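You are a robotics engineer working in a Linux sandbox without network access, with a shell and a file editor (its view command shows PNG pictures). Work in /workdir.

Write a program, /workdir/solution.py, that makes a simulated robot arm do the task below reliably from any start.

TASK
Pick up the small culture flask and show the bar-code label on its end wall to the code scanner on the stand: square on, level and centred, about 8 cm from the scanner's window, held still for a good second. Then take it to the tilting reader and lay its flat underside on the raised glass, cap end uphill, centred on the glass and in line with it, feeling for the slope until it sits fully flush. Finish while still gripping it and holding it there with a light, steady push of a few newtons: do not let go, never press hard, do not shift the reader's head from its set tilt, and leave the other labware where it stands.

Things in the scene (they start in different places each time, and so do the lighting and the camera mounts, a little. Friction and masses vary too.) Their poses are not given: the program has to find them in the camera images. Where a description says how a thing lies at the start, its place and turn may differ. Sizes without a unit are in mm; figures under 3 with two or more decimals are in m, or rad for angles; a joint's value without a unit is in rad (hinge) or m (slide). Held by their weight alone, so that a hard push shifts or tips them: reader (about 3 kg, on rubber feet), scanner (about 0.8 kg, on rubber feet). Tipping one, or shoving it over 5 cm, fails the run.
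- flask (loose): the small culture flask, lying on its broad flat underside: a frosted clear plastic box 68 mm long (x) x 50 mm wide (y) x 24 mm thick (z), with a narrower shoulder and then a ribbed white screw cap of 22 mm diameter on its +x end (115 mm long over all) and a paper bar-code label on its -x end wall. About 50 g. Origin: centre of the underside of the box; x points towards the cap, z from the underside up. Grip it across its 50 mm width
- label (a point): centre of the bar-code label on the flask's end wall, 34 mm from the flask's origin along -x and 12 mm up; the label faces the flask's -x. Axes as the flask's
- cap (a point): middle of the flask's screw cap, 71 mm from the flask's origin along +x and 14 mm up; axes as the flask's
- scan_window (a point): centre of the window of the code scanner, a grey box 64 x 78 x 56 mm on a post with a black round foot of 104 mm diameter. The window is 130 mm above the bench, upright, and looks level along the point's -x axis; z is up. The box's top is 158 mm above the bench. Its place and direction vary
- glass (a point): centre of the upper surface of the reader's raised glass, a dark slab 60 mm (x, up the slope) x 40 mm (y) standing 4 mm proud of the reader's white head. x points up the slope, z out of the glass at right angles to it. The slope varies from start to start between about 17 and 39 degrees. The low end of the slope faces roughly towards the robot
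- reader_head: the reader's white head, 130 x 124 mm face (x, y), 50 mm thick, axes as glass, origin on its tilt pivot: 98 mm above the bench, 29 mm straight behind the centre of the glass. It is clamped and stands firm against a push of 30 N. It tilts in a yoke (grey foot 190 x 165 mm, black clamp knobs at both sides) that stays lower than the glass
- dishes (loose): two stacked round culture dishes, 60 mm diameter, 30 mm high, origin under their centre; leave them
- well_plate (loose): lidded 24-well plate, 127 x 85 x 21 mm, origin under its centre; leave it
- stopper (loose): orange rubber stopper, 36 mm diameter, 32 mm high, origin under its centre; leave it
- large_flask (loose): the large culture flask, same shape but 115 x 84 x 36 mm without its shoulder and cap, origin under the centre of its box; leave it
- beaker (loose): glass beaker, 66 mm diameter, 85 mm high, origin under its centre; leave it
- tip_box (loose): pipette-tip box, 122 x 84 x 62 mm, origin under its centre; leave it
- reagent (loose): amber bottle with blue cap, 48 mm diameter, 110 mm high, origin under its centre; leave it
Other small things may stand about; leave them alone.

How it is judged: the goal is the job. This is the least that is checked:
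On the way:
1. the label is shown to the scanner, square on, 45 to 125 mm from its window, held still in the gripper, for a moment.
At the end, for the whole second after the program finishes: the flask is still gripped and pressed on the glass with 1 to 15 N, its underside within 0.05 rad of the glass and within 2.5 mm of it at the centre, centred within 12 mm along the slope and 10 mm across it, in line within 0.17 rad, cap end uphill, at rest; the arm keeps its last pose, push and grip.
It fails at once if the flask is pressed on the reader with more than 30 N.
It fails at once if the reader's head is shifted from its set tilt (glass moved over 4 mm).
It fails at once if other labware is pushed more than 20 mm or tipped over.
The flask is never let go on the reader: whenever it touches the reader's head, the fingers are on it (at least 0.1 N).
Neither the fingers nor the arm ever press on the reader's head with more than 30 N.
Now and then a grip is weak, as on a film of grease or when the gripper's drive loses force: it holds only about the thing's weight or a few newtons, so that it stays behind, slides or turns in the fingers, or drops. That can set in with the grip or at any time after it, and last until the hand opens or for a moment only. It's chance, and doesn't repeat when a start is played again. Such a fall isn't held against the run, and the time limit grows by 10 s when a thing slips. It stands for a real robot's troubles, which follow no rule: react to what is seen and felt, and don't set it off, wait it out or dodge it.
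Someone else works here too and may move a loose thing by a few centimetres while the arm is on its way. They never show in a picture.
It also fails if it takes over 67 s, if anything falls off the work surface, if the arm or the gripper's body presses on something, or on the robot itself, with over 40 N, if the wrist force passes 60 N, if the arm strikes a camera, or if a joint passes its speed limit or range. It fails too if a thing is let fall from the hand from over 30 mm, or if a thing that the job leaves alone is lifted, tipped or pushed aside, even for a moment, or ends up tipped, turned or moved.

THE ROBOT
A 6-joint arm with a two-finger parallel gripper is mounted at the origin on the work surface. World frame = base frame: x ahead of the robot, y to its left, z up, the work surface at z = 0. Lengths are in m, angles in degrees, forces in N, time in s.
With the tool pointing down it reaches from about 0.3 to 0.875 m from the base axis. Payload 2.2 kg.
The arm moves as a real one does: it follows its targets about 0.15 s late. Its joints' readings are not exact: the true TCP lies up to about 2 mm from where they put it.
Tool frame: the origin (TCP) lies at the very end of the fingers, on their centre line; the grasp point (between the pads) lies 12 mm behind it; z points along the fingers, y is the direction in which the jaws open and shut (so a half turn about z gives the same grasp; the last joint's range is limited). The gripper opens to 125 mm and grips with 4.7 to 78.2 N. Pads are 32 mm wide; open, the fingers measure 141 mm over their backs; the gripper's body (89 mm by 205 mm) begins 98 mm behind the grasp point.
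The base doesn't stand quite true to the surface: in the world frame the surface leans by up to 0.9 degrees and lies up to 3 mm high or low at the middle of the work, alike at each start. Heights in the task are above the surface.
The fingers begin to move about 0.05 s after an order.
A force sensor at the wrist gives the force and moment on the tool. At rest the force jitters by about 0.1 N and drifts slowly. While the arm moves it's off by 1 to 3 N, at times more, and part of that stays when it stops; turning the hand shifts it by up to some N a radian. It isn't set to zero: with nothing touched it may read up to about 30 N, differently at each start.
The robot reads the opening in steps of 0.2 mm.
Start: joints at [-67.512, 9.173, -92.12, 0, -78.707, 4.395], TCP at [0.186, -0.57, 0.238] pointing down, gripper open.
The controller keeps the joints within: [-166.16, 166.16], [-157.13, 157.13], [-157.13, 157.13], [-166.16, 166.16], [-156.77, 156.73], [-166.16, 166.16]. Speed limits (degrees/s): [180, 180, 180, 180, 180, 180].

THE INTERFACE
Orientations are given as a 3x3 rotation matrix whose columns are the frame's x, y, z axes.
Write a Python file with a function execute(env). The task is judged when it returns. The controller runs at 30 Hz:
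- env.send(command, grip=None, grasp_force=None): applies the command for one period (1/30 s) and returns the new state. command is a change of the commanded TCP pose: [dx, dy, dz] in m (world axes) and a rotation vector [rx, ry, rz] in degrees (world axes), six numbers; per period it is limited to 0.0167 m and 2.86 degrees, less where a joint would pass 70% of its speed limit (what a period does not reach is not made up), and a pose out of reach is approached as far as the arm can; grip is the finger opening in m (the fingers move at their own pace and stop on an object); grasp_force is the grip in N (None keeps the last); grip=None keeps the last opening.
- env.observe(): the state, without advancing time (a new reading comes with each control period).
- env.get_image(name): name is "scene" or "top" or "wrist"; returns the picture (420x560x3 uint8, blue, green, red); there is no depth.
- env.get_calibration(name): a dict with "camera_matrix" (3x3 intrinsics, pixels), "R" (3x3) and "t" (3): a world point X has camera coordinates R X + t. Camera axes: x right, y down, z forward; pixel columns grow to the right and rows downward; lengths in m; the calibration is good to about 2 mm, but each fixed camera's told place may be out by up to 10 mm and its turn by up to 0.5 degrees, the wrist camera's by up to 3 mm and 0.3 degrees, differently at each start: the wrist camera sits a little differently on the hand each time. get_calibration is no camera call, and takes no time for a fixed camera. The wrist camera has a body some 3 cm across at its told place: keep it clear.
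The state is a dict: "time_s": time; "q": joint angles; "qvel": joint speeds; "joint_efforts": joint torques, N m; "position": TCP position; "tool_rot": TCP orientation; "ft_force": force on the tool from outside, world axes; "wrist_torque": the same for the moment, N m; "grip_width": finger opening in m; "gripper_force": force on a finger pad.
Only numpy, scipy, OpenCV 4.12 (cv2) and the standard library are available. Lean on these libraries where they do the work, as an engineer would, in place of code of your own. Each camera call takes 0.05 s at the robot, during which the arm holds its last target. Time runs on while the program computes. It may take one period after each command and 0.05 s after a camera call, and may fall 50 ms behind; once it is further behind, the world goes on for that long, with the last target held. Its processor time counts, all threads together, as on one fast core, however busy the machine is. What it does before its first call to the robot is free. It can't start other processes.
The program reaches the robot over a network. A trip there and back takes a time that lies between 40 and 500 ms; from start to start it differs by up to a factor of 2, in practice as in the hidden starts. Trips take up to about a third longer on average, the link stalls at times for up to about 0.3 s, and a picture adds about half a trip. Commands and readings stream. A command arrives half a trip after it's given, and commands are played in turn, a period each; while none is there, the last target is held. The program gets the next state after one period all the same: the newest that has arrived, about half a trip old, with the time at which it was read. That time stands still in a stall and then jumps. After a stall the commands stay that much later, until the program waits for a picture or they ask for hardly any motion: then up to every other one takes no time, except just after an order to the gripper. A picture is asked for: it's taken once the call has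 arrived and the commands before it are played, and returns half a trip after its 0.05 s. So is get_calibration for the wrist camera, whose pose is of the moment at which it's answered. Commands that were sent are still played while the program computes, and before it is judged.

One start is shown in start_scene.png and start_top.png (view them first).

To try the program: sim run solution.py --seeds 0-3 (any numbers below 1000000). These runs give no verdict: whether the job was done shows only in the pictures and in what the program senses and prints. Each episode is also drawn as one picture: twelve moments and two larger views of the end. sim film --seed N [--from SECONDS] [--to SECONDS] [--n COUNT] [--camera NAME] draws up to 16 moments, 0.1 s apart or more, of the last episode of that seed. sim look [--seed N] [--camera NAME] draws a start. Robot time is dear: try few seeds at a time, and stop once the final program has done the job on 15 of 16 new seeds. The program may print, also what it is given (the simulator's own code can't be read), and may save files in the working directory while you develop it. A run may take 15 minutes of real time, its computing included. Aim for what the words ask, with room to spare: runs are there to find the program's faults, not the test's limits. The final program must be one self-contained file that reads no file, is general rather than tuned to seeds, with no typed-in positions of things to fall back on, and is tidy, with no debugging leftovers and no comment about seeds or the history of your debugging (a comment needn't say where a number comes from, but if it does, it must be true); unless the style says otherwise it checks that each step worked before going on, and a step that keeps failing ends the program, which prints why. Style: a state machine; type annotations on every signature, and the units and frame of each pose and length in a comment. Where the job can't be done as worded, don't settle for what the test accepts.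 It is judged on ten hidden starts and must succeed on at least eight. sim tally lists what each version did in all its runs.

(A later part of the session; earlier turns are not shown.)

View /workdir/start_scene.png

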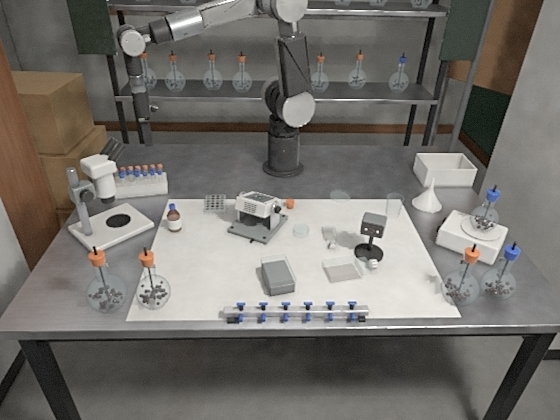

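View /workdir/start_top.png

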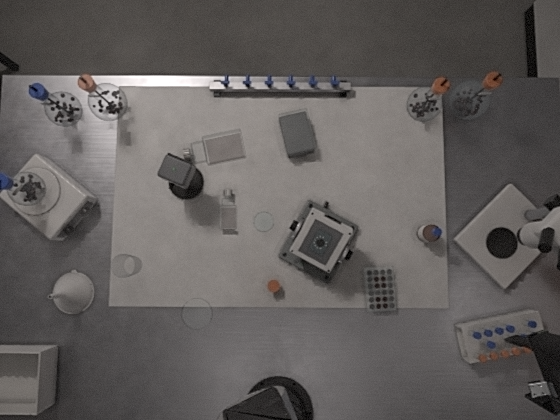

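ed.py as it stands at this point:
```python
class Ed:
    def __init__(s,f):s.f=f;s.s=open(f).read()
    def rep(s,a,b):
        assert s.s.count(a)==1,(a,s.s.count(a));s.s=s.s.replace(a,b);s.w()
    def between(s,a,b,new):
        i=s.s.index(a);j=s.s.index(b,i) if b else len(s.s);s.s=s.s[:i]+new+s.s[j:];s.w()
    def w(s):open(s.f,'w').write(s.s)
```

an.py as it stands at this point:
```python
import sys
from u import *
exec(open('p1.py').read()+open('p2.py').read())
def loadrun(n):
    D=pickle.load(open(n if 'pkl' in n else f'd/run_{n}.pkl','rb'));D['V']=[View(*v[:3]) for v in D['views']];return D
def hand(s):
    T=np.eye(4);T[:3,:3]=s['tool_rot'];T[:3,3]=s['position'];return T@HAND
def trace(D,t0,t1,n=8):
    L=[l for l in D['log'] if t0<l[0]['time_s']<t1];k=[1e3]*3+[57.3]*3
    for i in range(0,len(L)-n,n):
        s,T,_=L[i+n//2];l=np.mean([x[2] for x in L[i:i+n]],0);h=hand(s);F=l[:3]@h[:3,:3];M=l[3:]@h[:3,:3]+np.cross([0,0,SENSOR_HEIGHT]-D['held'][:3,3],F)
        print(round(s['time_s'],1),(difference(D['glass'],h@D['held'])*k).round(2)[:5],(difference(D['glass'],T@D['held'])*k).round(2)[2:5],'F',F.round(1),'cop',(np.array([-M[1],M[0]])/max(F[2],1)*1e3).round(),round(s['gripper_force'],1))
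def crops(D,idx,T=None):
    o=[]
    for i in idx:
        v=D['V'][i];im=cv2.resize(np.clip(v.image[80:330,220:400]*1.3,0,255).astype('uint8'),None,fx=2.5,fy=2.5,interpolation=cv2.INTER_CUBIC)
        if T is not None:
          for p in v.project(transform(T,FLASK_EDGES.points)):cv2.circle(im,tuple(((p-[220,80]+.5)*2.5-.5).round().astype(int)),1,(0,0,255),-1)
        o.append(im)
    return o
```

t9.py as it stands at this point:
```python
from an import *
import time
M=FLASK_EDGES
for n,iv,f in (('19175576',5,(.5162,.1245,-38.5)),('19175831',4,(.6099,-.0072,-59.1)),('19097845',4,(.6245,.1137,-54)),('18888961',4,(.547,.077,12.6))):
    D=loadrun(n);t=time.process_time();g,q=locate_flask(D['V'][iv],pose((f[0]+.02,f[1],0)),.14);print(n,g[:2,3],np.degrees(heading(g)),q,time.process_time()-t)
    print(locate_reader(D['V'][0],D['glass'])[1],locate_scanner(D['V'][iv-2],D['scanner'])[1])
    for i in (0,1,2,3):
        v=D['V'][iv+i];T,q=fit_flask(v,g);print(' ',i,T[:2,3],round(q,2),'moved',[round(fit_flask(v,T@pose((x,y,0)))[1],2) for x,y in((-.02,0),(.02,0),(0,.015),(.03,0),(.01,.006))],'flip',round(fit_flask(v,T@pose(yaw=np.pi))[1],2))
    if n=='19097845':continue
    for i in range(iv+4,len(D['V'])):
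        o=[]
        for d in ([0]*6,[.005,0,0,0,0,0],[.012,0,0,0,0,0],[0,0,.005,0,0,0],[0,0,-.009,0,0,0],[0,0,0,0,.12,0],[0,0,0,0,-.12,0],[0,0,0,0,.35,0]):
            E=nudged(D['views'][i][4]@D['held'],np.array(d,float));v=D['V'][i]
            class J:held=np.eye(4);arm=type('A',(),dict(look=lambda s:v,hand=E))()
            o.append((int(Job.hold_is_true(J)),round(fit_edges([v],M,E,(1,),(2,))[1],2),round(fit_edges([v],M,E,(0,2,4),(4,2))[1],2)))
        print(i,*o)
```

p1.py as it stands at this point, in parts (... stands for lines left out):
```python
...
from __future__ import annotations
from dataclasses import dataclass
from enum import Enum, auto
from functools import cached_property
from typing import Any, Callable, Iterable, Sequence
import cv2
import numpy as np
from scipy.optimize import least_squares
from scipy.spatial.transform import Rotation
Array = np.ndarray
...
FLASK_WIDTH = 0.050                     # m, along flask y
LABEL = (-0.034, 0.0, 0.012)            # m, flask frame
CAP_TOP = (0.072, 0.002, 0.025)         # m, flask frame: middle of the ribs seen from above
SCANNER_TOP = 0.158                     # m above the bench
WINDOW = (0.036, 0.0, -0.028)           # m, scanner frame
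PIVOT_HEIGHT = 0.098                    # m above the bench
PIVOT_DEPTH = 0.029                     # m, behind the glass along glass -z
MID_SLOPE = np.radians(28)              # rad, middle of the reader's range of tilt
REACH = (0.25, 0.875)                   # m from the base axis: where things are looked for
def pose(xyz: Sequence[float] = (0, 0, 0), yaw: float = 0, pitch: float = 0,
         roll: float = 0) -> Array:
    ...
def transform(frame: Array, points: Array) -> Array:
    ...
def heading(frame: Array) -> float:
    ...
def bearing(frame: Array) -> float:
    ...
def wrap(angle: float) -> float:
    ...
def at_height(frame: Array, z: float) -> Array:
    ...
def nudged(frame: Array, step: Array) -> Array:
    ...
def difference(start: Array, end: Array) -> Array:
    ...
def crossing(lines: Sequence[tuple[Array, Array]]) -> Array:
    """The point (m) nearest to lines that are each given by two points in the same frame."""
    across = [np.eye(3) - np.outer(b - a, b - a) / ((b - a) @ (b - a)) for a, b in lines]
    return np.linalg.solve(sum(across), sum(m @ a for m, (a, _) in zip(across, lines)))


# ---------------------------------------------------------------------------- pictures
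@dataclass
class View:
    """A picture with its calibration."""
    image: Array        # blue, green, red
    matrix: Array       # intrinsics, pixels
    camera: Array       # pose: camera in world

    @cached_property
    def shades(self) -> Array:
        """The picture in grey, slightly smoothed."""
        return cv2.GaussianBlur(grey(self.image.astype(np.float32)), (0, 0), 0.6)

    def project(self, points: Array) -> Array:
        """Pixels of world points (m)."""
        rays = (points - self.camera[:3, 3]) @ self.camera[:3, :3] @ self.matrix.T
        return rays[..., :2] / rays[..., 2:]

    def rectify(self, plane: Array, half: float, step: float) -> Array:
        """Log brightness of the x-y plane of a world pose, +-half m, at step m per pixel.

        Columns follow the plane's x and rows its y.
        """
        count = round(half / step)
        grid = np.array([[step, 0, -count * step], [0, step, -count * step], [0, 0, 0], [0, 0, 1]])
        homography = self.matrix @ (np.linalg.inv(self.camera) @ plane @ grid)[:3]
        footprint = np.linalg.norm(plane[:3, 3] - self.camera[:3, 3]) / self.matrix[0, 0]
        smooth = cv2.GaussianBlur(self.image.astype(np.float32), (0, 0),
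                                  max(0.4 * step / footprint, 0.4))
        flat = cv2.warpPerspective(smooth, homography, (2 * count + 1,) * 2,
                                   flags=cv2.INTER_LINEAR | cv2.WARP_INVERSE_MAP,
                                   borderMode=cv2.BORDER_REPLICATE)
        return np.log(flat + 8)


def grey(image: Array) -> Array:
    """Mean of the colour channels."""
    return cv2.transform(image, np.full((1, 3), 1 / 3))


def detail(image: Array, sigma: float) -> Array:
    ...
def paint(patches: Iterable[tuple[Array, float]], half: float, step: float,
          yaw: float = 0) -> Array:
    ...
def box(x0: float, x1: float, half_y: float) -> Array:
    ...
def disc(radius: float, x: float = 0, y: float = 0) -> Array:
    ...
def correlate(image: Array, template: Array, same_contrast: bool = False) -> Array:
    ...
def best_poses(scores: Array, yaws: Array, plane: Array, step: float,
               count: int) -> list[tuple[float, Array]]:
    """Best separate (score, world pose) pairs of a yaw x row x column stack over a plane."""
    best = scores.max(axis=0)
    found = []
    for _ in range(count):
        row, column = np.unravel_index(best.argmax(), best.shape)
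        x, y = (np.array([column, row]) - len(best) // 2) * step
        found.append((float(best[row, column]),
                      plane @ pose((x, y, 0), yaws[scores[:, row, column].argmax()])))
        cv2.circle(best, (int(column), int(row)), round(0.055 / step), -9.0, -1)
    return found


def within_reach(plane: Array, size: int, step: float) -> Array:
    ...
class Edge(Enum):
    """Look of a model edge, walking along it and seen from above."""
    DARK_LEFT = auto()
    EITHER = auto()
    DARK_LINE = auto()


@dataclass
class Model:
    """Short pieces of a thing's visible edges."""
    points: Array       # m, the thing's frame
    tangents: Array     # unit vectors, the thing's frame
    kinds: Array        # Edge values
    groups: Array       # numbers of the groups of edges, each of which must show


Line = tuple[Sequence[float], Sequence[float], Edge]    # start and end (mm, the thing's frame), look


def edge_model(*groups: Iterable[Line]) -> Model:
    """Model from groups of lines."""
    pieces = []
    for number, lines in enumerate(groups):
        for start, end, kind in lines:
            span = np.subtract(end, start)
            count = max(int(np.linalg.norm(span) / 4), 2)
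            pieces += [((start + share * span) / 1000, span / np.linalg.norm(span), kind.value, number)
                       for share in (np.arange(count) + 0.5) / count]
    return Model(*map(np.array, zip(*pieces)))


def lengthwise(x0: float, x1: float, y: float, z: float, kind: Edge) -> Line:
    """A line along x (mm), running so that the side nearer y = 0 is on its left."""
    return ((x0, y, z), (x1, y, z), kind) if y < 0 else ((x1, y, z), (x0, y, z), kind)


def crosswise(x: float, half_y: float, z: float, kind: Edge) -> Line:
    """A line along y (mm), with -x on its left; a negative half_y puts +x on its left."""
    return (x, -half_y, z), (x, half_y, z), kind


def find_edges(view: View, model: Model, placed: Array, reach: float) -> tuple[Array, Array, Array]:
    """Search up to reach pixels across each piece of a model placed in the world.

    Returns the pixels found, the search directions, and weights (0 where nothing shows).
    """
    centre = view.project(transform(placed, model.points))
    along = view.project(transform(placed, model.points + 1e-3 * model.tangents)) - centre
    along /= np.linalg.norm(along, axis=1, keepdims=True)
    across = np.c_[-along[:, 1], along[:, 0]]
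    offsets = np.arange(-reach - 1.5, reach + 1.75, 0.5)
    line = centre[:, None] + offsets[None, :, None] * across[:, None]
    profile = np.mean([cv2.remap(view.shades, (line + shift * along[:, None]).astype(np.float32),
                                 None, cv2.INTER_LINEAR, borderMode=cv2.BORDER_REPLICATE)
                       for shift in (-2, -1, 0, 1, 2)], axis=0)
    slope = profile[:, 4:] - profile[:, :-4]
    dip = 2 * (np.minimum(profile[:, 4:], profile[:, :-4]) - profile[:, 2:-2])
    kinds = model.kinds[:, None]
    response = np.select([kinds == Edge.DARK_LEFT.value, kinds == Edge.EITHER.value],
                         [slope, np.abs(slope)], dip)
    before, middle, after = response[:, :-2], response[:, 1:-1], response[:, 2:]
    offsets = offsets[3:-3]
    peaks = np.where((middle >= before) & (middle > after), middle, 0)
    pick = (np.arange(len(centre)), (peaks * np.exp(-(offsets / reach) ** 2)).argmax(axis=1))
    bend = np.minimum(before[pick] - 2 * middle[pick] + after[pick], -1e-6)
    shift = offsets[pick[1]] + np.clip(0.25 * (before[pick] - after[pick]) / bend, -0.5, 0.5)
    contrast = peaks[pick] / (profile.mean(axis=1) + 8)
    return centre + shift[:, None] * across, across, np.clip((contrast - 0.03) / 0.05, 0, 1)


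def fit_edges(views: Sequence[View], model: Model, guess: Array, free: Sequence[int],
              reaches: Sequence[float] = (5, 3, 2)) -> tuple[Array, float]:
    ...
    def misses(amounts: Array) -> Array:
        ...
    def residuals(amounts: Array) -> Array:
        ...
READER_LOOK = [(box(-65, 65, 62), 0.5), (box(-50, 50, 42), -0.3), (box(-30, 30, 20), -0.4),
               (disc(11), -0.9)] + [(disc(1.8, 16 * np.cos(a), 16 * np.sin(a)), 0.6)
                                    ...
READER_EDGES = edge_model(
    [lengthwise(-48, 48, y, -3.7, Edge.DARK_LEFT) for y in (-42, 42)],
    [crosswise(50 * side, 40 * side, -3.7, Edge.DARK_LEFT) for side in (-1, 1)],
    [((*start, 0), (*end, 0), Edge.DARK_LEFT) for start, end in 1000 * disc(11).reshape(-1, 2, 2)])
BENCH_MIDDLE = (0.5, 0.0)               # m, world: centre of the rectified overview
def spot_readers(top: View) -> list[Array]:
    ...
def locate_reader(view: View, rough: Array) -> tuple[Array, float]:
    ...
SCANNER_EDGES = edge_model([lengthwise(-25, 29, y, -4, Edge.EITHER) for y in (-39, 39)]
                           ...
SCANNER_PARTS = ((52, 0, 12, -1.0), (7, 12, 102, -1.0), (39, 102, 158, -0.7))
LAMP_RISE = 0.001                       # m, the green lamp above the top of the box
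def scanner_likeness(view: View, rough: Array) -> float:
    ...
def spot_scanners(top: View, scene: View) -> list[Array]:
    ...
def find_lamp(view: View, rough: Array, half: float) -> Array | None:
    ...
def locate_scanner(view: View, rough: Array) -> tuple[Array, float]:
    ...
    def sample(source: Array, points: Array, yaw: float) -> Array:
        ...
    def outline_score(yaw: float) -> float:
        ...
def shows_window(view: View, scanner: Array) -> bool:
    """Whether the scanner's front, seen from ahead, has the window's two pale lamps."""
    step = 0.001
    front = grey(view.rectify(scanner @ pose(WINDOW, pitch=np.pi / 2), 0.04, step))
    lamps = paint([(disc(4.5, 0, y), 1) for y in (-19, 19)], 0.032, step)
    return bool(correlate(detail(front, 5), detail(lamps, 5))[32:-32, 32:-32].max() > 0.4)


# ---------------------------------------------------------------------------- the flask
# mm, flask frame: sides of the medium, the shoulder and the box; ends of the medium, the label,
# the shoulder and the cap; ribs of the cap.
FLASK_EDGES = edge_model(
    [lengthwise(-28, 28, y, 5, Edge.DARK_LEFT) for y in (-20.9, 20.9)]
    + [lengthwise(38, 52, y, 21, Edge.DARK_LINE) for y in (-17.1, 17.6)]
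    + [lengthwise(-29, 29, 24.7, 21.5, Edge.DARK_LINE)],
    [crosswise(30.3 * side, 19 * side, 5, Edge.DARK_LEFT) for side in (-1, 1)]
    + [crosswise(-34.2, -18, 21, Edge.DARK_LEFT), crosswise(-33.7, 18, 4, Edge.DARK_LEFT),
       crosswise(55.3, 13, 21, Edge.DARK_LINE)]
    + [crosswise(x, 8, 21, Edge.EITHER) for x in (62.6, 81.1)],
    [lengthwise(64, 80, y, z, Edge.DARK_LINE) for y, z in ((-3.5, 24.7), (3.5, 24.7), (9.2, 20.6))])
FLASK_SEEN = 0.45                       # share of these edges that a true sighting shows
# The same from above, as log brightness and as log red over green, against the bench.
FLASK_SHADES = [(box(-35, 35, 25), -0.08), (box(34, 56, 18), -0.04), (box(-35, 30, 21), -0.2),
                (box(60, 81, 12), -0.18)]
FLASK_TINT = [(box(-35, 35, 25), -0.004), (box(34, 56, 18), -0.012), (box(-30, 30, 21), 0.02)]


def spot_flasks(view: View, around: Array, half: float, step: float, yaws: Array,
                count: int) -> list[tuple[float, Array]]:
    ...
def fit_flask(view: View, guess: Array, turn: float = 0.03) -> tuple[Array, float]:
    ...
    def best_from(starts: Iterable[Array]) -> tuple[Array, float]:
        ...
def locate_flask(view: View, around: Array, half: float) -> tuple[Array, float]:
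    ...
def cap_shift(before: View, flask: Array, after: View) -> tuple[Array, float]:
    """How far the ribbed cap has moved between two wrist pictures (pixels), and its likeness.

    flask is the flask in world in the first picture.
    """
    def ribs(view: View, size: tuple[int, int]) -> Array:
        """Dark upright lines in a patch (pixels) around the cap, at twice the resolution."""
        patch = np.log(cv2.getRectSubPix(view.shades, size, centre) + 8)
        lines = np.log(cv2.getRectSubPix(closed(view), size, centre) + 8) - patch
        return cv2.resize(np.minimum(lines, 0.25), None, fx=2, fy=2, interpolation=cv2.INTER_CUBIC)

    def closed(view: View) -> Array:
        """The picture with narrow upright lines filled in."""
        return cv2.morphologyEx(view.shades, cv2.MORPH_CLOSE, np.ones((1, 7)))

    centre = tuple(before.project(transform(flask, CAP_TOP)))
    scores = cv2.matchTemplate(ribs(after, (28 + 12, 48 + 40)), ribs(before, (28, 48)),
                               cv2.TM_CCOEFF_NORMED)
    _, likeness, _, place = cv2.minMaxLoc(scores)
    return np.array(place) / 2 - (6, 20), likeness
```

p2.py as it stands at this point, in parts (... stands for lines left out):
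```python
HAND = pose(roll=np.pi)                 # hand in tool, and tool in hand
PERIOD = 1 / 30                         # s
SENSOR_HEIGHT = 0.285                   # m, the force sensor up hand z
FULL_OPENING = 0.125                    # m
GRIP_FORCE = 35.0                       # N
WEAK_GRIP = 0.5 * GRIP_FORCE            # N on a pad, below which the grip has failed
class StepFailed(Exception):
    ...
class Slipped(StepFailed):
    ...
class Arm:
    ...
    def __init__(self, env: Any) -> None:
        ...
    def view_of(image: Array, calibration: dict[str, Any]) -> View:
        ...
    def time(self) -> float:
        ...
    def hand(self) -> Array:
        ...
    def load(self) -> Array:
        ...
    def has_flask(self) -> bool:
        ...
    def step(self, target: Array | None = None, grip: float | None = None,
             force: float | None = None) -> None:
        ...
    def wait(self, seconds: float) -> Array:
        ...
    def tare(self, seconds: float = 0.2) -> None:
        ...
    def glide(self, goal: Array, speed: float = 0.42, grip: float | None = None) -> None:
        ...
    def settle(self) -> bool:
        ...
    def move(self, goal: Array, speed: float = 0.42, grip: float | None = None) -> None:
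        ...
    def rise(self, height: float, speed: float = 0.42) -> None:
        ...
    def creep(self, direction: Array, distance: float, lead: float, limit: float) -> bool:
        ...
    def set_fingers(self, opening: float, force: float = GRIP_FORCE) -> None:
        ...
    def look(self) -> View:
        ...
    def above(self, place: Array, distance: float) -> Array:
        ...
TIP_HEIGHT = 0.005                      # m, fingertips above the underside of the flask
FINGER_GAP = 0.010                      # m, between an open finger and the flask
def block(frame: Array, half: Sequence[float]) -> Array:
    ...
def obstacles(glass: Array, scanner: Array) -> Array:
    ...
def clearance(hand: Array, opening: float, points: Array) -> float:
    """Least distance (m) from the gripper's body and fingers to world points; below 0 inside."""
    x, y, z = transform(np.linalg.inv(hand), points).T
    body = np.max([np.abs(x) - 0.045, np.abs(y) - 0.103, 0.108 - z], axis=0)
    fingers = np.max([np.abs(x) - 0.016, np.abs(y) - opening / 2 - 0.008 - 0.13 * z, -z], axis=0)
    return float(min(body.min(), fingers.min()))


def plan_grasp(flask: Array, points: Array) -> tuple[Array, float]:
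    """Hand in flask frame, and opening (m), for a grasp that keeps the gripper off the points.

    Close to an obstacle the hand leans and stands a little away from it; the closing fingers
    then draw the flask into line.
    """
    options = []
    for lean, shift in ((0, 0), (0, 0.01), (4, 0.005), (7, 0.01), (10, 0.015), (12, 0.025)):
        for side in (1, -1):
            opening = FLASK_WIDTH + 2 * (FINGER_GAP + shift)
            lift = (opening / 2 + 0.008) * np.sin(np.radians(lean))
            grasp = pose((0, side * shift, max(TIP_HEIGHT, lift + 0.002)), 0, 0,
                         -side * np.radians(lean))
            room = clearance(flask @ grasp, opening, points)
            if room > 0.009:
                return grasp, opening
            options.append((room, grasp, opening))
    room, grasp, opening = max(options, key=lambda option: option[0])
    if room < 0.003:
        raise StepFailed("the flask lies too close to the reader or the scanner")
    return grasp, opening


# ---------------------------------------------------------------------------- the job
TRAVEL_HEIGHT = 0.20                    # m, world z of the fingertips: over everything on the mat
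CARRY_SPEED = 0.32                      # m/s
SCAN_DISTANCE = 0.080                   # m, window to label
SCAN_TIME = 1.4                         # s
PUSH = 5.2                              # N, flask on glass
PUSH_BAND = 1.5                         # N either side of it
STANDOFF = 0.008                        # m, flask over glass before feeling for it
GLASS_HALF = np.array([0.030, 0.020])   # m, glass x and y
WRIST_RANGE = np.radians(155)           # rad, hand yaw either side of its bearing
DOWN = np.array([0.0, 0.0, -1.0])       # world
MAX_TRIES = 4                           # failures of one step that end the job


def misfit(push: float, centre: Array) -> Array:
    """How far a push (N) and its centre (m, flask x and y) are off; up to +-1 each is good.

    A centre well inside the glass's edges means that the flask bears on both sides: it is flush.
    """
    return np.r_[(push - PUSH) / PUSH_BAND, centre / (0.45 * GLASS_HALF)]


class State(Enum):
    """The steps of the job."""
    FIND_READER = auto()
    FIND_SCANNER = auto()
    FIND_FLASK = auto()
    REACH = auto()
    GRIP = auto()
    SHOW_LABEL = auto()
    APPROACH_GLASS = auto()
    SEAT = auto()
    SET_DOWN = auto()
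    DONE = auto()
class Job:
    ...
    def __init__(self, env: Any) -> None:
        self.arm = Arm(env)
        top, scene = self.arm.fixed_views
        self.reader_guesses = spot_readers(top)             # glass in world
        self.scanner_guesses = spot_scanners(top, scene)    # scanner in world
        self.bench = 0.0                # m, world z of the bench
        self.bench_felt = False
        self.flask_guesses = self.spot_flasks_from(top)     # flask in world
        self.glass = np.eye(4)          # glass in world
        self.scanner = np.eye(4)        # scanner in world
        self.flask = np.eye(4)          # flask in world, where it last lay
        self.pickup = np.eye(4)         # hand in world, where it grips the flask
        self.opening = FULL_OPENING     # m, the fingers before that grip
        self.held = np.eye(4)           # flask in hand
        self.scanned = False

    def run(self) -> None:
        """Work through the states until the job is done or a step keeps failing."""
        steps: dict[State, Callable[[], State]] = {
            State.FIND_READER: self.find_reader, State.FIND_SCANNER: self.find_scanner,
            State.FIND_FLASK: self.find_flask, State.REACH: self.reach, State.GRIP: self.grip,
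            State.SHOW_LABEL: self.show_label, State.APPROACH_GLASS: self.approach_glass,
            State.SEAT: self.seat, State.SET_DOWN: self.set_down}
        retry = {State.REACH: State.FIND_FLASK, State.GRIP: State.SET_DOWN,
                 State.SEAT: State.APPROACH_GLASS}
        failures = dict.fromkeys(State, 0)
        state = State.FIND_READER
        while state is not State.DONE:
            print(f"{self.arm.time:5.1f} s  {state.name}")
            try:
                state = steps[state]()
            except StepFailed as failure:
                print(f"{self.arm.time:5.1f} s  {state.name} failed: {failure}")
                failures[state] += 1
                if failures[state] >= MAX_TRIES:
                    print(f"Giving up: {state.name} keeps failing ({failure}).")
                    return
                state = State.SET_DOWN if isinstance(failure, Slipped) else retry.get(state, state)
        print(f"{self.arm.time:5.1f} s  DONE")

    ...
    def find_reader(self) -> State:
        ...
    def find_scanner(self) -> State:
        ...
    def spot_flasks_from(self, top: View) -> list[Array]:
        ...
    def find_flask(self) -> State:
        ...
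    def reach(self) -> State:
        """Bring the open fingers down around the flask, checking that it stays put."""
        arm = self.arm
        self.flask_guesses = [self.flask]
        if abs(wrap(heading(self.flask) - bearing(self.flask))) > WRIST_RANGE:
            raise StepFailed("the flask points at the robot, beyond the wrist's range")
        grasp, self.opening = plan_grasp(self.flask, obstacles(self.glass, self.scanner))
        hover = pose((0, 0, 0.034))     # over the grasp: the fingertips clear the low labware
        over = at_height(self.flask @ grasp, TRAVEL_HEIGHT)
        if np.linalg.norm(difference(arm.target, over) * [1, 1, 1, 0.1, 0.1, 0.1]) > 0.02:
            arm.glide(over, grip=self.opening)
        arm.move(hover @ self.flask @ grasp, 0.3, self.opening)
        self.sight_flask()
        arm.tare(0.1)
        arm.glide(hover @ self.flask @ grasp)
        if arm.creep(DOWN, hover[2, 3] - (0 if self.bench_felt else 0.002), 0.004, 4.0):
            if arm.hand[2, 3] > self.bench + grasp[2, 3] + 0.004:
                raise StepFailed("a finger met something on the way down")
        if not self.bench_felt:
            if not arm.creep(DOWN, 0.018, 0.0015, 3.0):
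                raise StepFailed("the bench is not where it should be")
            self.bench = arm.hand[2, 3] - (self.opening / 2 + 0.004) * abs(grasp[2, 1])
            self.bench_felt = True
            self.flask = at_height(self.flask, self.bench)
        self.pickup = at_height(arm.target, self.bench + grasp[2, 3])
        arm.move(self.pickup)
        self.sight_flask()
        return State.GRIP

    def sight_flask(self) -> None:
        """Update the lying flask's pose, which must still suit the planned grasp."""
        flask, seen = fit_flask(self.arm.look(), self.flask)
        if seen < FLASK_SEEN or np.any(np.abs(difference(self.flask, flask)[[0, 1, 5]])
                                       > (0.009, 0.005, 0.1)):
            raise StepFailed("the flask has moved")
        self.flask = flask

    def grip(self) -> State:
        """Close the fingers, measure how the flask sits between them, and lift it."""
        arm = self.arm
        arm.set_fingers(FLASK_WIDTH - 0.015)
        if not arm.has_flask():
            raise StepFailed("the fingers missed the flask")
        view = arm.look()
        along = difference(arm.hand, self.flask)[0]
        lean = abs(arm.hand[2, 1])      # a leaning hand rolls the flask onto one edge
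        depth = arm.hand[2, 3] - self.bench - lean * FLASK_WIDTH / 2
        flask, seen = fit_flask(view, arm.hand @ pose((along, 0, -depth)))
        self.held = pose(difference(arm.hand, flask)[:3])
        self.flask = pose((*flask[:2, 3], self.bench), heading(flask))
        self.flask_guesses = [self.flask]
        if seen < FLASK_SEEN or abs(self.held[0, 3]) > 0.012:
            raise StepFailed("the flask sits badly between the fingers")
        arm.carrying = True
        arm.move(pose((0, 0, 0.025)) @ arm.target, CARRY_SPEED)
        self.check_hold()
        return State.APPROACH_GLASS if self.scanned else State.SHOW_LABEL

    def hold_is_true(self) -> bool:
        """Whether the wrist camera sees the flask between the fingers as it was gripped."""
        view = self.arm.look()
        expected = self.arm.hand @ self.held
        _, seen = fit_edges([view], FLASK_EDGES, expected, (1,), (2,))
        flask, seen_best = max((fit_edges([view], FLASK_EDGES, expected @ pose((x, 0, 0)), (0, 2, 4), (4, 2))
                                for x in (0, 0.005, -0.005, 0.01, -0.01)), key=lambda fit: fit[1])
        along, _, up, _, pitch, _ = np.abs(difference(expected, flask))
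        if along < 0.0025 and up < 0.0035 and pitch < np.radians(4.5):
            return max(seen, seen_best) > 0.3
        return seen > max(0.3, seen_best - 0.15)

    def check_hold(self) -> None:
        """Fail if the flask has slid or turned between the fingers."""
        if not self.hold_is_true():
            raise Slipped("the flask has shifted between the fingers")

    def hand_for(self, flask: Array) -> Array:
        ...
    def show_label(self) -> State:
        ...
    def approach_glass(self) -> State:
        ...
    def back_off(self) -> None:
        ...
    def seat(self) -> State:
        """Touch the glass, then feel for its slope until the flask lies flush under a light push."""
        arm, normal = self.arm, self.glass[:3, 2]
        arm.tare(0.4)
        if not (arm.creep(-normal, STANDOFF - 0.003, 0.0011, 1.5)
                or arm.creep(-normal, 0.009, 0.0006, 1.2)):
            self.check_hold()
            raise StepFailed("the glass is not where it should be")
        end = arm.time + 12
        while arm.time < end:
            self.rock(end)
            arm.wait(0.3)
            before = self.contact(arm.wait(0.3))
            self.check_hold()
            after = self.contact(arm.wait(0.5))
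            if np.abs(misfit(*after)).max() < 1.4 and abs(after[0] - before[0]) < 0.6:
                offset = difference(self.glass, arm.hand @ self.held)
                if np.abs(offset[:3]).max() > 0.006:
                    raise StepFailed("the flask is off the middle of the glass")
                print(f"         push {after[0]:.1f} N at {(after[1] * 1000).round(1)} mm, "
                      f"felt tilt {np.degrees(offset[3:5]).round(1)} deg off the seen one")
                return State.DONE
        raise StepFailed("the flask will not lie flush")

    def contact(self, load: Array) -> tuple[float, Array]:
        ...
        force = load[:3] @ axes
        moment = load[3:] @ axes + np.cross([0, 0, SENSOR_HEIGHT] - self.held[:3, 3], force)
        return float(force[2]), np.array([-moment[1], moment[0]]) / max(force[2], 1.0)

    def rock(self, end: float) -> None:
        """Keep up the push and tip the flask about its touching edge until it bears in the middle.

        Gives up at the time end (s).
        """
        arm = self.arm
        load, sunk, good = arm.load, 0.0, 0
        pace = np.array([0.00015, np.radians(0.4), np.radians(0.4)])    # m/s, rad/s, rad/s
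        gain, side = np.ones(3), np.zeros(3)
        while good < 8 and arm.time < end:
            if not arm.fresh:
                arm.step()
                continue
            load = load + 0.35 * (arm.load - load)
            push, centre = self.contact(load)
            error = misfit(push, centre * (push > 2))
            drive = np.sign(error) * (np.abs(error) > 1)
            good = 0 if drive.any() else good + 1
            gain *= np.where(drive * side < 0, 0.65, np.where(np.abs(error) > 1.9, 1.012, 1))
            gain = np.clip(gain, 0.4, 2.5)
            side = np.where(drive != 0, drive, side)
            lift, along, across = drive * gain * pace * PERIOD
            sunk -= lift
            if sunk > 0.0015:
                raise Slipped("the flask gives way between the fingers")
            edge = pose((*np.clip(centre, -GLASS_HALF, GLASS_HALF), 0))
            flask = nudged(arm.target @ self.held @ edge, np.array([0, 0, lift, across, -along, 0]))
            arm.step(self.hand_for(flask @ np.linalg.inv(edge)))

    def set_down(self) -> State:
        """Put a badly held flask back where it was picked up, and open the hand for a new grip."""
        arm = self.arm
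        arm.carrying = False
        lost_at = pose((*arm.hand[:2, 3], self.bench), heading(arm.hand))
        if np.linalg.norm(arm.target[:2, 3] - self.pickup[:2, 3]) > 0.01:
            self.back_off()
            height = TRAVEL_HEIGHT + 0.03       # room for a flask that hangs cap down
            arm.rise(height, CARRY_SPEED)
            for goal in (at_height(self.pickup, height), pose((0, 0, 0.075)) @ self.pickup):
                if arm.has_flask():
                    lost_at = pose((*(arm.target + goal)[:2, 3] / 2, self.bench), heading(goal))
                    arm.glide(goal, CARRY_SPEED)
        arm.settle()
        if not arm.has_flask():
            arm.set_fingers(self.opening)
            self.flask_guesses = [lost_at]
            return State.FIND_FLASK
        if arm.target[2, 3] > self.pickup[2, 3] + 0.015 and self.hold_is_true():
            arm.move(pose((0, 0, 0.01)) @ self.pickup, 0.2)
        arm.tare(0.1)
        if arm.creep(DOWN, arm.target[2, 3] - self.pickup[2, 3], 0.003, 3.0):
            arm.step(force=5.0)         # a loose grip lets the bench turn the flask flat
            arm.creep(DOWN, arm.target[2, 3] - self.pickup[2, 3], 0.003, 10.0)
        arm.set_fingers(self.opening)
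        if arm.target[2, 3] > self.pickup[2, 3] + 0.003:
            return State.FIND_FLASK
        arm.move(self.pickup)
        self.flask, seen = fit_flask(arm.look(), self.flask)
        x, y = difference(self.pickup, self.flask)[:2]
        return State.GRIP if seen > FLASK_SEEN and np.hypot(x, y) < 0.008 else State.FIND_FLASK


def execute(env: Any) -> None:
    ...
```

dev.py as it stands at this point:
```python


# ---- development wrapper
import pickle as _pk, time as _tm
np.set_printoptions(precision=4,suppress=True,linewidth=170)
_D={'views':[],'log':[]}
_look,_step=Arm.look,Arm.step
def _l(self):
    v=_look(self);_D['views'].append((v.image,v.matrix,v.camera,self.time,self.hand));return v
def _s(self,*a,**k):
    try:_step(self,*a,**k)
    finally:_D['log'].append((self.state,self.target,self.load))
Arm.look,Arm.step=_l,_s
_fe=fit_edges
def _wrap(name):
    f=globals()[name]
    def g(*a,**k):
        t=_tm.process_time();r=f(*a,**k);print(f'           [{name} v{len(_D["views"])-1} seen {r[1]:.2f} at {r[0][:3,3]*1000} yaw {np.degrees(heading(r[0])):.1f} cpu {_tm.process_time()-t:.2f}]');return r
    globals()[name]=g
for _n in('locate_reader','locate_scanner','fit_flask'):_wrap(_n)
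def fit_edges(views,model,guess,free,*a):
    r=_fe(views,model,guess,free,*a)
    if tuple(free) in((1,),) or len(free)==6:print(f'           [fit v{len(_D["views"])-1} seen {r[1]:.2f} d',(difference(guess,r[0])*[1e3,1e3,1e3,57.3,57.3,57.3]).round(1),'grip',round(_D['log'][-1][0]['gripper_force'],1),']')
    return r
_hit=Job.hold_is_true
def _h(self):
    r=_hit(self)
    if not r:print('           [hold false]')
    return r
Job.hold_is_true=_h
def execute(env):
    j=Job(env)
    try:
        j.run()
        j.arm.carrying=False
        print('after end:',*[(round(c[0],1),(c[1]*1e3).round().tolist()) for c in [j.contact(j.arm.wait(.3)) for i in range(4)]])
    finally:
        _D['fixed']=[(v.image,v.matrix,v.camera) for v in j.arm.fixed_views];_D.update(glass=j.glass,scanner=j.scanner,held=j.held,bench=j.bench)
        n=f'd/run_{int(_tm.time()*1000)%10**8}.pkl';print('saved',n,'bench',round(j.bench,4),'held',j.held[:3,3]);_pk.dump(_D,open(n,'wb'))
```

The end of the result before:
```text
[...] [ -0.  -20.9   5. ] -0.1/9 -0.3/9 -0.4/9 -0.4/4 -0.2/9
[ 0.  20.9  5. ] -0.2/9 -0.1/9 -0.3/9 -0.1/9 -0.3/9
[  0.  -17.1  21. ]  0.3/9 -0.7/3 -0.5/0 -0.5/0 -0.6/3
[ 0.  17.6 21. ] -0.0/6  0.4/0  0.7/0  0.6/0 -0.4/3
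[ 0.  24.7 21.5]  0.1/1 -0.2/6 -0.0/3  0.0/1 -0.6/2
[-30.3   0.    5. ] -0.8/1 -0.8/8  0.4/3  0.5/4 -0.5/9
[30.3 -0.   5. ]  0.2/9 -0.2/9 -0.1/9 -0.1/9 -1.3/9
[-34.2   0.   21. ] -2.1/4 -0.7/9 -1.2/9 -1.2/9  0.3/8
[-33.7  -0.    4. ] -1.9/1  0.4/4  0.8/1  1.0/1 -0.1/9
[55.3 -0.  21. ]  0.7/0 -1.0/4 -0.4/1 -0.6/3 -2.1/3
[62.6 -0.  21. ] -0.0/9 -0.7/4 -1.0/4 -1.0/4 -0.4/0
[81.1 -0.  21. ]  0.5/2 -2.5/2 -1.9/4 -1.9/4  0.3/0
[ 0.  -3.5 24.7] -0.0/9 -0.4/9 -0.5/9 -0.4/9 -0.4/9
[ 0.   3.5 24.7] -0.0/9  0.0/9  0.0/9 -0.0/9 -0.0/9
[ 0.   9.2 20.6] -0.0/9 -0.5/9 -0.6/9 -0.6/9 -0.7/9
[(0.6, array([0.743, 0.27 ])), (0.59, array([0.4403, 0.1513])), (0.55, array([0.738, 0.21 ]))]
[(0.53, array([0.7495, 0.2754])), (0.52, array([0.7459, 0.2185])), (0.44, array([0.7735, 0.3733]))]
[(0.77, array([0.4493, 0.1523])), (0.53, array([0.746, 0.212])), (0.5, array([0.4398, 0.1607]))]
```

```bash
cd /workdir; python3 - <<'E'
from ed import Ed
e=Ed('p1.py')
e.between("    def ribs(view",None,'''    def ribs(view: View, size: Array) -> Array:
        """Dark upright lines in a patch (pixels) around the cap, enlarged."""
        filled = cv2.morphologyEx(view.shades, cv2.MORPH_CLOSE, np.ones((1, 7)))
        depth = np.minimum(np.log((filled + 8) / (view.shades + 8)), 0.25)
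        patch = cv2.getRectSubPix(depth, tuple(size.tolist()), centre)
        return cv2.resize(patch, None, fx=zoom, fy=zoom, interpolation=cv2.INTER_CUBIC)

    zoom, size, slack = 4, np.array([28, 48]), np.array([6, 20])
    centre = tuple(before.project(transform(flask, CAP_TOP)))
    scores = cv2.matchTemplate(ribs(after, size + 2 * slack), ribs(before, size), cv2.TM_CCOEFF_NORMED)
    _, likeness, _, place = cv2.minMaxLoc(scores)
    return np.array(place) / zoom - slack, likeness
''')
e.rep("    [lengthwise(64, 80, y, z, Edge.DARK_LINE) for y, z in ((-3.5, 24.7), (3.5, 24.7), (9.2, 20.6))])","""    *([lengthwise(x, x + 8, y, z, Edge.DARK_LINE) for y, z in ((-3.5, 24.7), (3.5, 24.7), (9.2, 20.6))]
      for x in (64, 72)))""")
e.rep("ribs of the cap.","rear and front halves of the cap's ribs.")
e.rep("(contrast - 0.03) / 0.05","(contrast - 0.025) / 0.05")
e.rep("FLASK_SEEN = 0.45","FLASK_SEEN = 0.52")
e.rep("round(0.055 / step)","round(0.07 / step)")
e=Ed('p2.py')
e.between("def plan_grasp","# ---------------------------------------------------------------------------- the job",'''@dataclass
class Grasp:
    """A way to bring the open fingers down around the flask."""
    hand: Array         # pose: hand in flask
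    opening: float      # m
    draw: float         # m along flask y: how far the flask must be drawn to be gripped upright


def plan_grasp(flask: Array, points: Array) -> Grasp:
    """The plainest grasp of a flask (world pose) that keeps the gripper off world points.

    Close to an obstacle the hand leans or stands away from it, to draw the flask clear first.
    """
    narrow, wanted = FLASK_WIDTH + 2 * FINGER_GAP, 0.008
    upright = Grasp(pose((0, 0, TIP_HEIGHT)), narrow, 0.0)
    if clearance(flask @ upright.hand, narrow, points) > wanted:
        return upright
    draw = next((y for size in np.arange(0.004, 0.08, 0.002) for y in (size, -size)
                 if clearance(flask @ pose((0, y, TIP_HEIGHT)), narrow, points) > wanted + 0.003), 0)
    options = []
    for lean, shift in ((0, 0.006), (6, 0), (10, 0), (12, 0.008), (12, 0.018), (12, 0.027)):
        lean, opening = np.radians(lean), narrow + 2 * shift
        height = max(TIP_HEIGHT, (opening / 2 + 0.008) * np.sin(lean) + 0.002)
        hand = pose((0, np.sign(draw) * shift, height), roll=-np.sign(draw) * lean)
        options.append((min(clearance(flask @ hand, opening, points), wanted),
                        Grasp(hand, opening, draw)))
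    room, grasp = max(options, key=lambda option: option[0])
    if room < 0.003 or not draw:
        raise StepFailed("the flask lies too close to the reader or the scanner")
    return grasp


''')
e.rep("    GRIP = auto()\n","    DRAW_CLEAR = auto()\n    GRIP = auto()\n")
e.rep("State.REACH: self.reach, State.GRIP: self.grip,\n","State.REACH: self.reach,\n            State.DRAW_CLEAR: self.draw_clear, State.GRIP: self.grip,\n")
e.rep("State.GRIP: State.SET_DOWN,\n                 State.SEAT","State.DRAW_CLEAR: State.FIND_FLASK,\n                 State.GRIP: State.SET_DOWN, State.SEAT")
e.rep("        self.opening = FULL_OPENING     # m, the fingers before that grip\n","        self.grasp = Grasp(np.eye(4), FULL_OPENING, 0.0)\n")
e.rep("        self.scanned = False\n","        self.gripped_view = top         # wrist picture of the flask as it was gripped\n        self.scanned = False\n")
e.rep("        grasp, self.opening = plan_grasp(self.flask, obstacles(self.glass, self.scanner))\n","        self.grasp = plan_grasp(self.flask, obstacles(self.glass, self.scanner))\n        grasp, opening = self.grasp.hand, self.grasp.opening\n")
e.rep("grip=self.opening)","grip=opening)");e.rep("0.3, self.opening)","0.3, opening)");e.rep("(self.opening / 2","(opening / 2")
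e.rep('''        self.sight_flask()
        return State.GRIP
''','''        self.sight_flask()
        return State.DRAW_CLEAR if self.grasp.draw else State.GRIP
''')
e.between("    def grip(self)","        if seen < FLASK_SEEN or abs(self.held",'''    def draw_clear(self) -> State:
        """Slide the flask away from an obstacle between loose fingers, and stand the hand upright."""
        arm, play = self.arm, 0.003     # m either side of the flask
        arm.set_fingers(FLASK_WIDTH + 2 * play + 0.002)
        way = self.grasp.draw + np.sign(self.grasp.draw) * play - self.grasp.hand[1, 3]
        arm.move(pose(self.flask[:3, 1] * way) @ arm.target, 0.05)
        arm.set_fingers(FLASK_WIDTH + 2 * FINGER_GAP)
        self.flask = self.flask @ pose((0, self.grasp.draw, 0))
        self.pickup = self.flask @ pose((0, 0, TIP_HEIGHT))
        return self.regrip()

    def regrip(self) -> State:
        """Go on to grip if the flask lies between the open fingers, or else to look for it."""
        self.arm.move(self.pickup)
        self.flask_guesses = [self.flask]
        flask, seen = fit_flask(self.arm.look(), self.flask, 0.1)
        x, y, _, _, _, yaw = np.abs(difference(self.pickup, flask))
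        if seen < FLASK_SEEN or x > 0.008 or y > 0.007 or yaw > 0.2:
            return State.FIND_FLASK
        self.flask = flask
        return State.GRIP

    def grip(self) -> State:
        """Close the fingers, measure how the flask sits between them, and lift it."""
        arm = self.arm
        arm.set_fingers(FLASK_WIDTH - 0.015)
        if not arm.has_flask():
            raise StepFailed("the fingers missed the flask")
        self.gripped_view = arm.look()
        along = difference(arm.hand, self.flask)[0]
        flask, seen = fit_flask(self.gripped_view, at_height(arm.hand @ pose((along, 0, 0)), self.bench))
        self.held = pose(difference(arm.hand, flask)[:3])
        self.flask = pose(flask[:3, 3], heading(flask))
        self.flask_guesses = [self.flask]
''')
e.between("        view = self.arm.look()\n        expected","    def check_hold",'''        view, flask_in_camera = self.arm.look(), np.linalg.inv(self.arm.mount) @ self.held
        shift, likeness = cap_shift(self.gripped_view, self.gripped_view.camera @ flask_in_camera, view)
        # The camera looks from a little to one side, so a cap that rises or sinks moves sideways.
        return likeness > 0.8 and abs(shift[0]) < 0.9 and abs(shift[1]) < 3.5

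''')
e.s=e.s.replace("arm.set_fingers(self.opening)","arm.set_fingers(FLASK_WIDTH + 2 * FINGER_GAP)");e.w()
e.between("        arm.move(self.pickup)\n        self.flask, seen","\n\ndef execute","        return self.regrip()\n")
e.between("def misfit","class State","")
e.rep("PUSH = 5.2                              # N, flask on glass\nPUSH_BAND = 1.5                         # N either side of it\n","""PUSH_AIM = (3.3, 7.3)                   # N, flask on glass: corrected when outside this band
PUSH_GOOD = (2.8, 8.0)                  # N, accepted at rest
FLUSH = 0.8                             # share of the way to the glass's edge that the push may be
""")
e.rep("if np.abs(misfit(*after)).max() < 1.4 and abs(after[0] - before[0]) < 0.6:","if (PUSH_GOOD[0] < after[0] < PUSH_GOOD[1] and abs(after[0] - before[0]) < 0.5\n                    and np.all(np.abs(after[1]) < FLUSH * GLASS_HALF)):")
e.between("        Gives up at the time end","    def set_down",'''        A push centred well inside the glass's edges rests on both sides: the flask is flush.
        Joint friction makes every reversal jerky, so each correction runs at a slow steady pace
        and only while it is needed. Gives up at the time end (s).
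        """
        arm = self.arm
        load, sunk, calm = arm.load, 0.0, 0
        tipping, pace = np.zeros(2), np.full(2, np.radians(0.4))        # rad/s
        while calm < 6 and arm.time < end:
            if not arm.fresh:
                arm.step()
                continue
            load = load + 0.3 * (arm.load - load)
            push, centre = self.contact(load)
            share = centre / GLASS_HALF
            if push > 2.5:
                wanted = np.sign(share) * (np.abs(share) > np.where(tipping * share > 0, 0.55, 0.7))
                pace *= np.where(wanted * tipping > 0, 1.006, np.where(tipping != 0, 0.7, 1))
                tipping, pace = wanted, np.clip(pace, np.radians(0.2), np.radians(1.2))
            along, across = tipping * pace * PERIOD * (push > 2.5)
            lift = PERIOD * np.select([push < 1.5, push < PUSH_AIM[0], push > PUSH_AIM[1]],
                                      [-0.00022, -0.00012, 0.00025], 0)     # m/s
            calm = 0 if lift or tipping.any() else calm + 1
            sunk -= lift
            if sunk > 0.0012:
                raise Slipped("the flask gives way between the fingers")
            edge = pose((*np.clip(centre, -GLASS_HALF, GLASS_HALF), 0))
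            flask = nudged(arm.target @ self.held @ edge, np.array([0, 0, lift, across, -along, 0]))
            arm.step(self.hand_for(flask @ np.linalg.inv(edge)))

''')
e.rep("MAX_TRIES = 4 ","MAX_TRIES = 5 ")
e=Ed('dev.py')
e.rep("def execute",'''_cs=cap_shift
def cap_shift(*a):
    r=_cs(*a);print(f'           [cap v{len(_D["views"])-1}',r[0],round(r[1],2),'grip',round(_D['log'][-1][0]['gripper_force'],1),']');return r
def execute''')
E
python3 t9.py 2>&1| grep -v '^[0-9]* (' | head -8
cat p1.py p2.py dev.py > t.py; sim run t.py --seeds 2,4,5,34
```

```text
19175576 [0.5158 0.1244] -38.539555672193636 0.6769472427712399 0.4250995890000002
1.0 0.8793103448275862
  0 [0.516  0.1243] 0.71 moved [0.29, 0.53, 0.0, 0.0, 0.56] flip 0.0
  1 [0.5163 0.1245] 0.93 moved [0.42, 0.0, 0.25, 0.0, 0.38] flip 0.34
  2 [0.5162 0.125 ] 0.83 moved [0.0, 0.0, 0.3, 0.0, 0.25] flip 0.46
  3 [0.5175 0.1266] 0.75 moved [0.0, 0.0, 0.28, 0.0, 0.21] flip 0.6
Traceback (most recent call last):
  File "/workdir/t9.py", line 15, in <module>
seed 2: ran (45.79 s, 0.88 s of it while the program computed)
  peaks (forces smoothed over 0.04 s; joint_speed as a share of its limit): {'wrist_N': 8.8, 'joint_speed': 0.51}; upsets: ['flask was moved 19 mm at 13.4 s']
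  printed:
      0.6 s  FIND_READER
               [locate_reader v0 seen 1.00 at [ 595.9642 -340.7816  124.4713] yaw -41.2 cpu 0.19]
               [fit v1 seen 0.72 d [-0.5  1.3 -0.8 -0.6  0.1  0. ] grip 0.0 ]
             glass at [ 0.5968 -0.3398  0.1235] m, slope 29.6 deg
      6.4 s  FIND_SCANNER
               [locate_scanner v2 seen 0.78 at [547.6294 407.4455 158.    ] yaw -32.2 cpu 0.05]
             scanner at [0.5482 0.4085 0.1608] m, facing -32.2 deg
     11.5 s  FIND_FLASK
               [fit_flask v4 seen 0.85 at [609.4022  -7.6368   0.    ] yaw -59.1 cpu 0.19]
     13.9 s  REACH
               [fit_flask v5 seen 0.87 at [609.9431  -7.1341   0.    ] yaw -59.2 cpu 0.13]
               [fit_flask v6 seen 0.90 at [610.5317  -7.234    1.1333] yaw -59.1 cpu 0.11]
     22.0 s  GRIP
               [fit_flask v7 seen 0.85 at [610.021   -7.7269   1.1333] yaw -59.3 cpu 0.14]
               [cap v8 [0. 0.] 0.99 grip 35.0 ]
     24.0 s  SHOW_LABEL
               [cap v9 [ 0.25 -0.25] 0.95 grip 35.0 ]
     29.3 s  APPROACH_GLASS
               [cap v10 [0. 0.] 0.97 grip 35.0 ]
     34.5 s  SEAT
               [cap v11 [0.25 0.  ] 0.96 grip 35.0 ]
             push 6.6 N at [18.5  2.2] mm, felt tilt [ 0.5 -0.3] deg off the seen one
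     43.1 s  DONE
    after end: (6.6, [15.0, 4.0]) (6.6, [20.0, 2.0]) (6.6, [15.0, 3.0]) (6.6, [15.0, 2.0])
    saved d/run_19845761.pkl bench 0.0011 held [ 0.0006 -0.0003 -0.005 ]
seed 4: stopped at 67.00 s: out of time (67.0 s, 1.68 s of it while the program computed)
  peaks (forces smoothed over 0.04 s; joint_speed as a share of its limit): {'wrist_N': 17.24, 'joint_speed': 0.67}
  printed:
      0.4 s  FIND_READER
               [locate_reader v0 seen 1.00 at [ 561.9438 -150.7944  121.8995] yaw -40.9 cpu 0.19]
               [fit v1 seen 0.90 d [ 1.6  0.6  2.5  0.3 -0.9  0. ] grip 0.0 ]
             glass at [ 0.5625 -0.1504  0.1249] m, slope 30.7 deg
      7.8 s  FIND_SCANNER
               [locate_scanner v2 seen 0.71 at [533.7599 375.5088 158.    ] yaw -14.7 cpu 0.06]
             scanner at [0.5338 0.3757 0.1566] m, facing -14.7 deg
     11.7 s  FIND_FLASK
               [fit_flask v4 seen 0.00 at [758.6376 280.8532   0.    ] yaw 170.5 cpu 0.20]
               [fit_flask v4 seen 0.00 at [749.2543 214.4554   0.    ] yaw -2.2 cpu 0.22]
               [fit_flask v4 seen 0.00 at [774.2841 373.1153   0.    ] yaw -133.3 cpu 0.22]
               [fit_flask v4 seen 0.00 at [743.6055 278.5576   0.    ] yaw 177.7 cpu 0.28]
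               [fit_flask v4 seen 0.00 at [749.2543 214.4554   0.    ] yaw -2.2 cpu 0.25]
               [fit_flask v4 seen 0.00 at [774.2841 373.1153   0.    ] yaw -133.3 cpu 0.26]
     13.1 s  FIND_FLASK failed: the flask is not in the wrist picture
     13.1 s  FIND_FLASK
               [fit_flask v5 seen 0.66 at [446.6598 151.7674   0.    ] yaw -49.7 cpu 0.18]
     16.0 s  REACH
               [fit_flask v6 seen 0.84 at [447.6891 150.7797   0.    ] yaw -49.7 cpu 0.10]
               [fit_flask v7 seen 0.75 at [448.0087 151.1381   2.1737] yaw -49.8 cpu 0.09]
     22.9 s  GRIP
               [fit_flask v8 seen 0.66 at [448.214  151.0621   2.1738] yaw -49.5 cpu 0.09]
               [cap v9 [0. 0.] 0.99 grip 20.9 ]
     24.7 s  SHOW_LABEL
               [cap v10 [ 0.   -0.25] 0.97 grip 20.9 ]
     29.6 s  APPROACH_GLASS
               [cap v11 [0. 0.] 0.96 grip 20.9 ]
     33.8 s  SEAT
     45.9 s  SEAT failed: the flask gives way between the fingers
     45.9 s  SET_DOWN
               [cap v12 [0.25 0.  ] 0.98 grip 20.9 ]
               [fit_flask v13 seen 0.72 at [447.7352 151.1102   2.1738] yaw -49.4 cpu 0.11]
     53.3 s  GRIP
               [fit_flask v14 seen 0.67 at [448.0592 151.044    2.1737] yaw -49.5 cpu 0.10]
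               [cap v15 [0. 0.] 0.99 grip 35.0 ]
     55.1 s  APPROACH_GLASS
               [cap v16 [0.   0.25] 0.96 grip 35.0 ]
     58.6 s  SEAT
    saved d/run_19884695.pkl bench 0.0022 held [ 0.0003  0.0005 -0.0049]
seed 5: ran (63.33 s, 1.04 s of it while the program computed)
  peaks (forces smoothed over 0.04 s; joint_speed as a share of its limit): {'wrist_N': 9.89, 'joint_speed': 0.54}
  printed:
      0.5 s  FIND_READER
               [locate_reader v0 seen 1.00 at [ 512.0114 -151.5843  126.1047] yaw -37.3 cpu 0.19]
               [fit v1 seen 1.00 d [ 0.  -0.2  0.1 -0.1 -0.1  0. ] grip 0.0 ]
             glass at [ 0.5119 -0.1517  0.1262] m, slope 18.0 deg
      6.2 s  FIND_SCANNER
               [locate_scanner v2 seen 0.66 at [580.6118 309.9768 158.    ] yaw -38.6 cpu 0.04]
             scanner at [0.5804 0.3096 0.1581] m, facing -38.6 deg
     10.2 s  FIND_FLASK
               [fit_flask v4 seen 0.89 at [605.4111 -30.056    0.    ] yaw -39.7 cpu 0.19]
               [fit_flask v4 seen 0.15 at [603.6593 111.2747   0.    ] yaw -9.7 cpu 0.17]
     12.2 s  REACH
               [fit_flask v5 seen 0.82 at [605.8692 -29.2934   0.    ] yaw -39.9 cpu 0.10]
               [fit_flask v6 seen 0.75 at [606.8246 -29.1524   1.0622] yaw -39.9 cpu 0.14]
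     19.4 s  DRAW_CLEAR
               [fit_flask v7 seen 0.83 at [639.7243   9.825    1.0622] yaw -40.0 cpu 0.18]
     23.9 s  GRIP
               [fit_flask v8 seen 0.71 at [640.2125  10.296    1.0622] yaw -40.1 cpu 0.09]
               [cap v9 [0. 0.] 0.99 grip 35.0 ]
     25.8 s  SHOW_LABEL
     26.0 s  SHOW_LABEL failed: the grip went slack
     26.0 s  SET_DOWN
     27.4 s  FIND_FLASK
               [fit_flask v10 seen 0.77 at [630.8601  15.1343   1.0622] yaw -41.5 cpu 0.18]
     29.1 s  REACH
               [fit_flask v11 seen 0.91 at [631.2385  15.3313   1.0622] yaw -41.4 cpu 0.10]
               [fit_flask v12 seen 0.90 at [631.5596  15.269    1.0622] yaw -41.4 cpu 0.14]
     34.4 s  GRIP
               [fit_flask v13 seen 0.82 at [631.3567  14.806    1.0621] yaw -41.5 cpu 0.11]
               [cap v14 [0. 0.] 0.99 grip 35.0 ]
     36.3 s  SHOW_LABEL
               [cap v15 [0. 0.] 0.98 grip 35.0 ]
     41.1 s  APPROACH_GLASS
               [cap v16 [0. 0.] 0.98 grip 35.0 ]
     45.1 s  SEAT
               [cap v17 [0. 0.] 0.98 grip 35.0 ]
               [cap v18 [0. 0.] 0.98 grip 35.0 ]
               [cap v19 [0. 0.] 0.98 grip 35.0 ]
             push 7.3 N at [  5.5 -14.9] mm, felt tilt [ 0.7 -0.3] deg off the seen one
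     60.7 s  DONE
    after end: (7.3, [6.0, -15.0]) (7.4, [7.0, -14.0]) (7.3, [8.0, -15.0]) (7.3, [4.0, -14.0])
    saved d/run_19892760.pkl bench 0.0011 held [ 0.0005 -0.0004 -0.005 ]
seed 34: stopped at 67.00 s: out of time (67.0 s, 0.9 s of it while the program computed)
  peaks (forces smoothed over 0.04 s; joint_speed as a share of its limit): {'wrist_N': 10.9, 'joint_speed': 0.64}
  printed:
      0.6 s  FIND_READER
               [locate_reader v0 seen 1.00 at [508.4021 -69.0967 125.5016] yaw -29.7 cpu 0.20]
               [fit v1 seen 0.70 d [ 0.   1.6 -0.1  0.1 -0.1 -0.1] grip 0.0 ]
             glass at [ 0.5093 -0.0677  0.1254] m, slope 27.6 deg
      6.9 s  FIND_SCANNER
               [locate_scanner v2 seen 0.81 at [505.0406 450.1699 158.    ] yaw -24.9 cpu 0.04]
             scanner at [0.5052 0.4511 0.1593] m, facing -24.9 deg
     11.1 s  FIND_FLASK
               [fit_flask v4 seen 0.69 at [561.9396  64.9835   0.    ] yaw -14.8 cpu 0.18]
               [fit_flask v4 seen 0.00 at [512.3441 200.3633   0.    ] yaw -11.8 cpu 0.25]
     13.4 s  REACH
               [fit_flask v5 seen 0.67 at [566.9446  65.1539   0.    ] yaw -14.8 cpu 0.11]
               [fit_flask v6 seen 0.63 at [567.3793  66.0956   1.4597] yaw -15.0 cpu 0.16]
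     21.3 s  DRAW_CLEAR
               [fit_flask v7 seen 0.78 at [583.2556 123.9592   1.4597] yaw -14.8 cpu 0.13]
     26.1 s  GRIP
               [fit_flask v8 seen 0.72 at [582.6188 125.243    1.462 ] yaw -15.0 cpu 0.10]
               [cap v9 [0. 0.] 0.99 grip 35.0 ]
     28.1 s  SHOW_LABEL
               [cap v10 [0. 0.] 0.97 grip 35.0 ]
     33.2 s  APPROACH_GLASS
               [cap v11 [0.   0.25] 0.97 grip 35.0 ]
     37.9 s  SEAT
               [cap v12 [0.   0.25] 0.97 grip 35.0 ]
     55.8 s  SEAT failed: the flask will not lie flush
     55.8 s  APPROACH_GLASS
               [cap v13 [0.   0.25] 0.97 grip 35.0 ]
     58.8 s  SEAT
               [cap v14 [0.   0.25] 0.97 grip 35.0 ]
    saved d/run_19882685.pkl bench 0.0015 held [-0.0007  0.0012 -0.0052]
seed 2 drawn, picture: /workdir/pics/film_14_2.png
seed 4 drawn, picture: /workdir/pics/film_14_4.png
seed 5 drawn, picture: /workdir/pics/film_14_5.png
seed 34 drawn, picture: /workdir/pics/film_14_34.png
4 run
```

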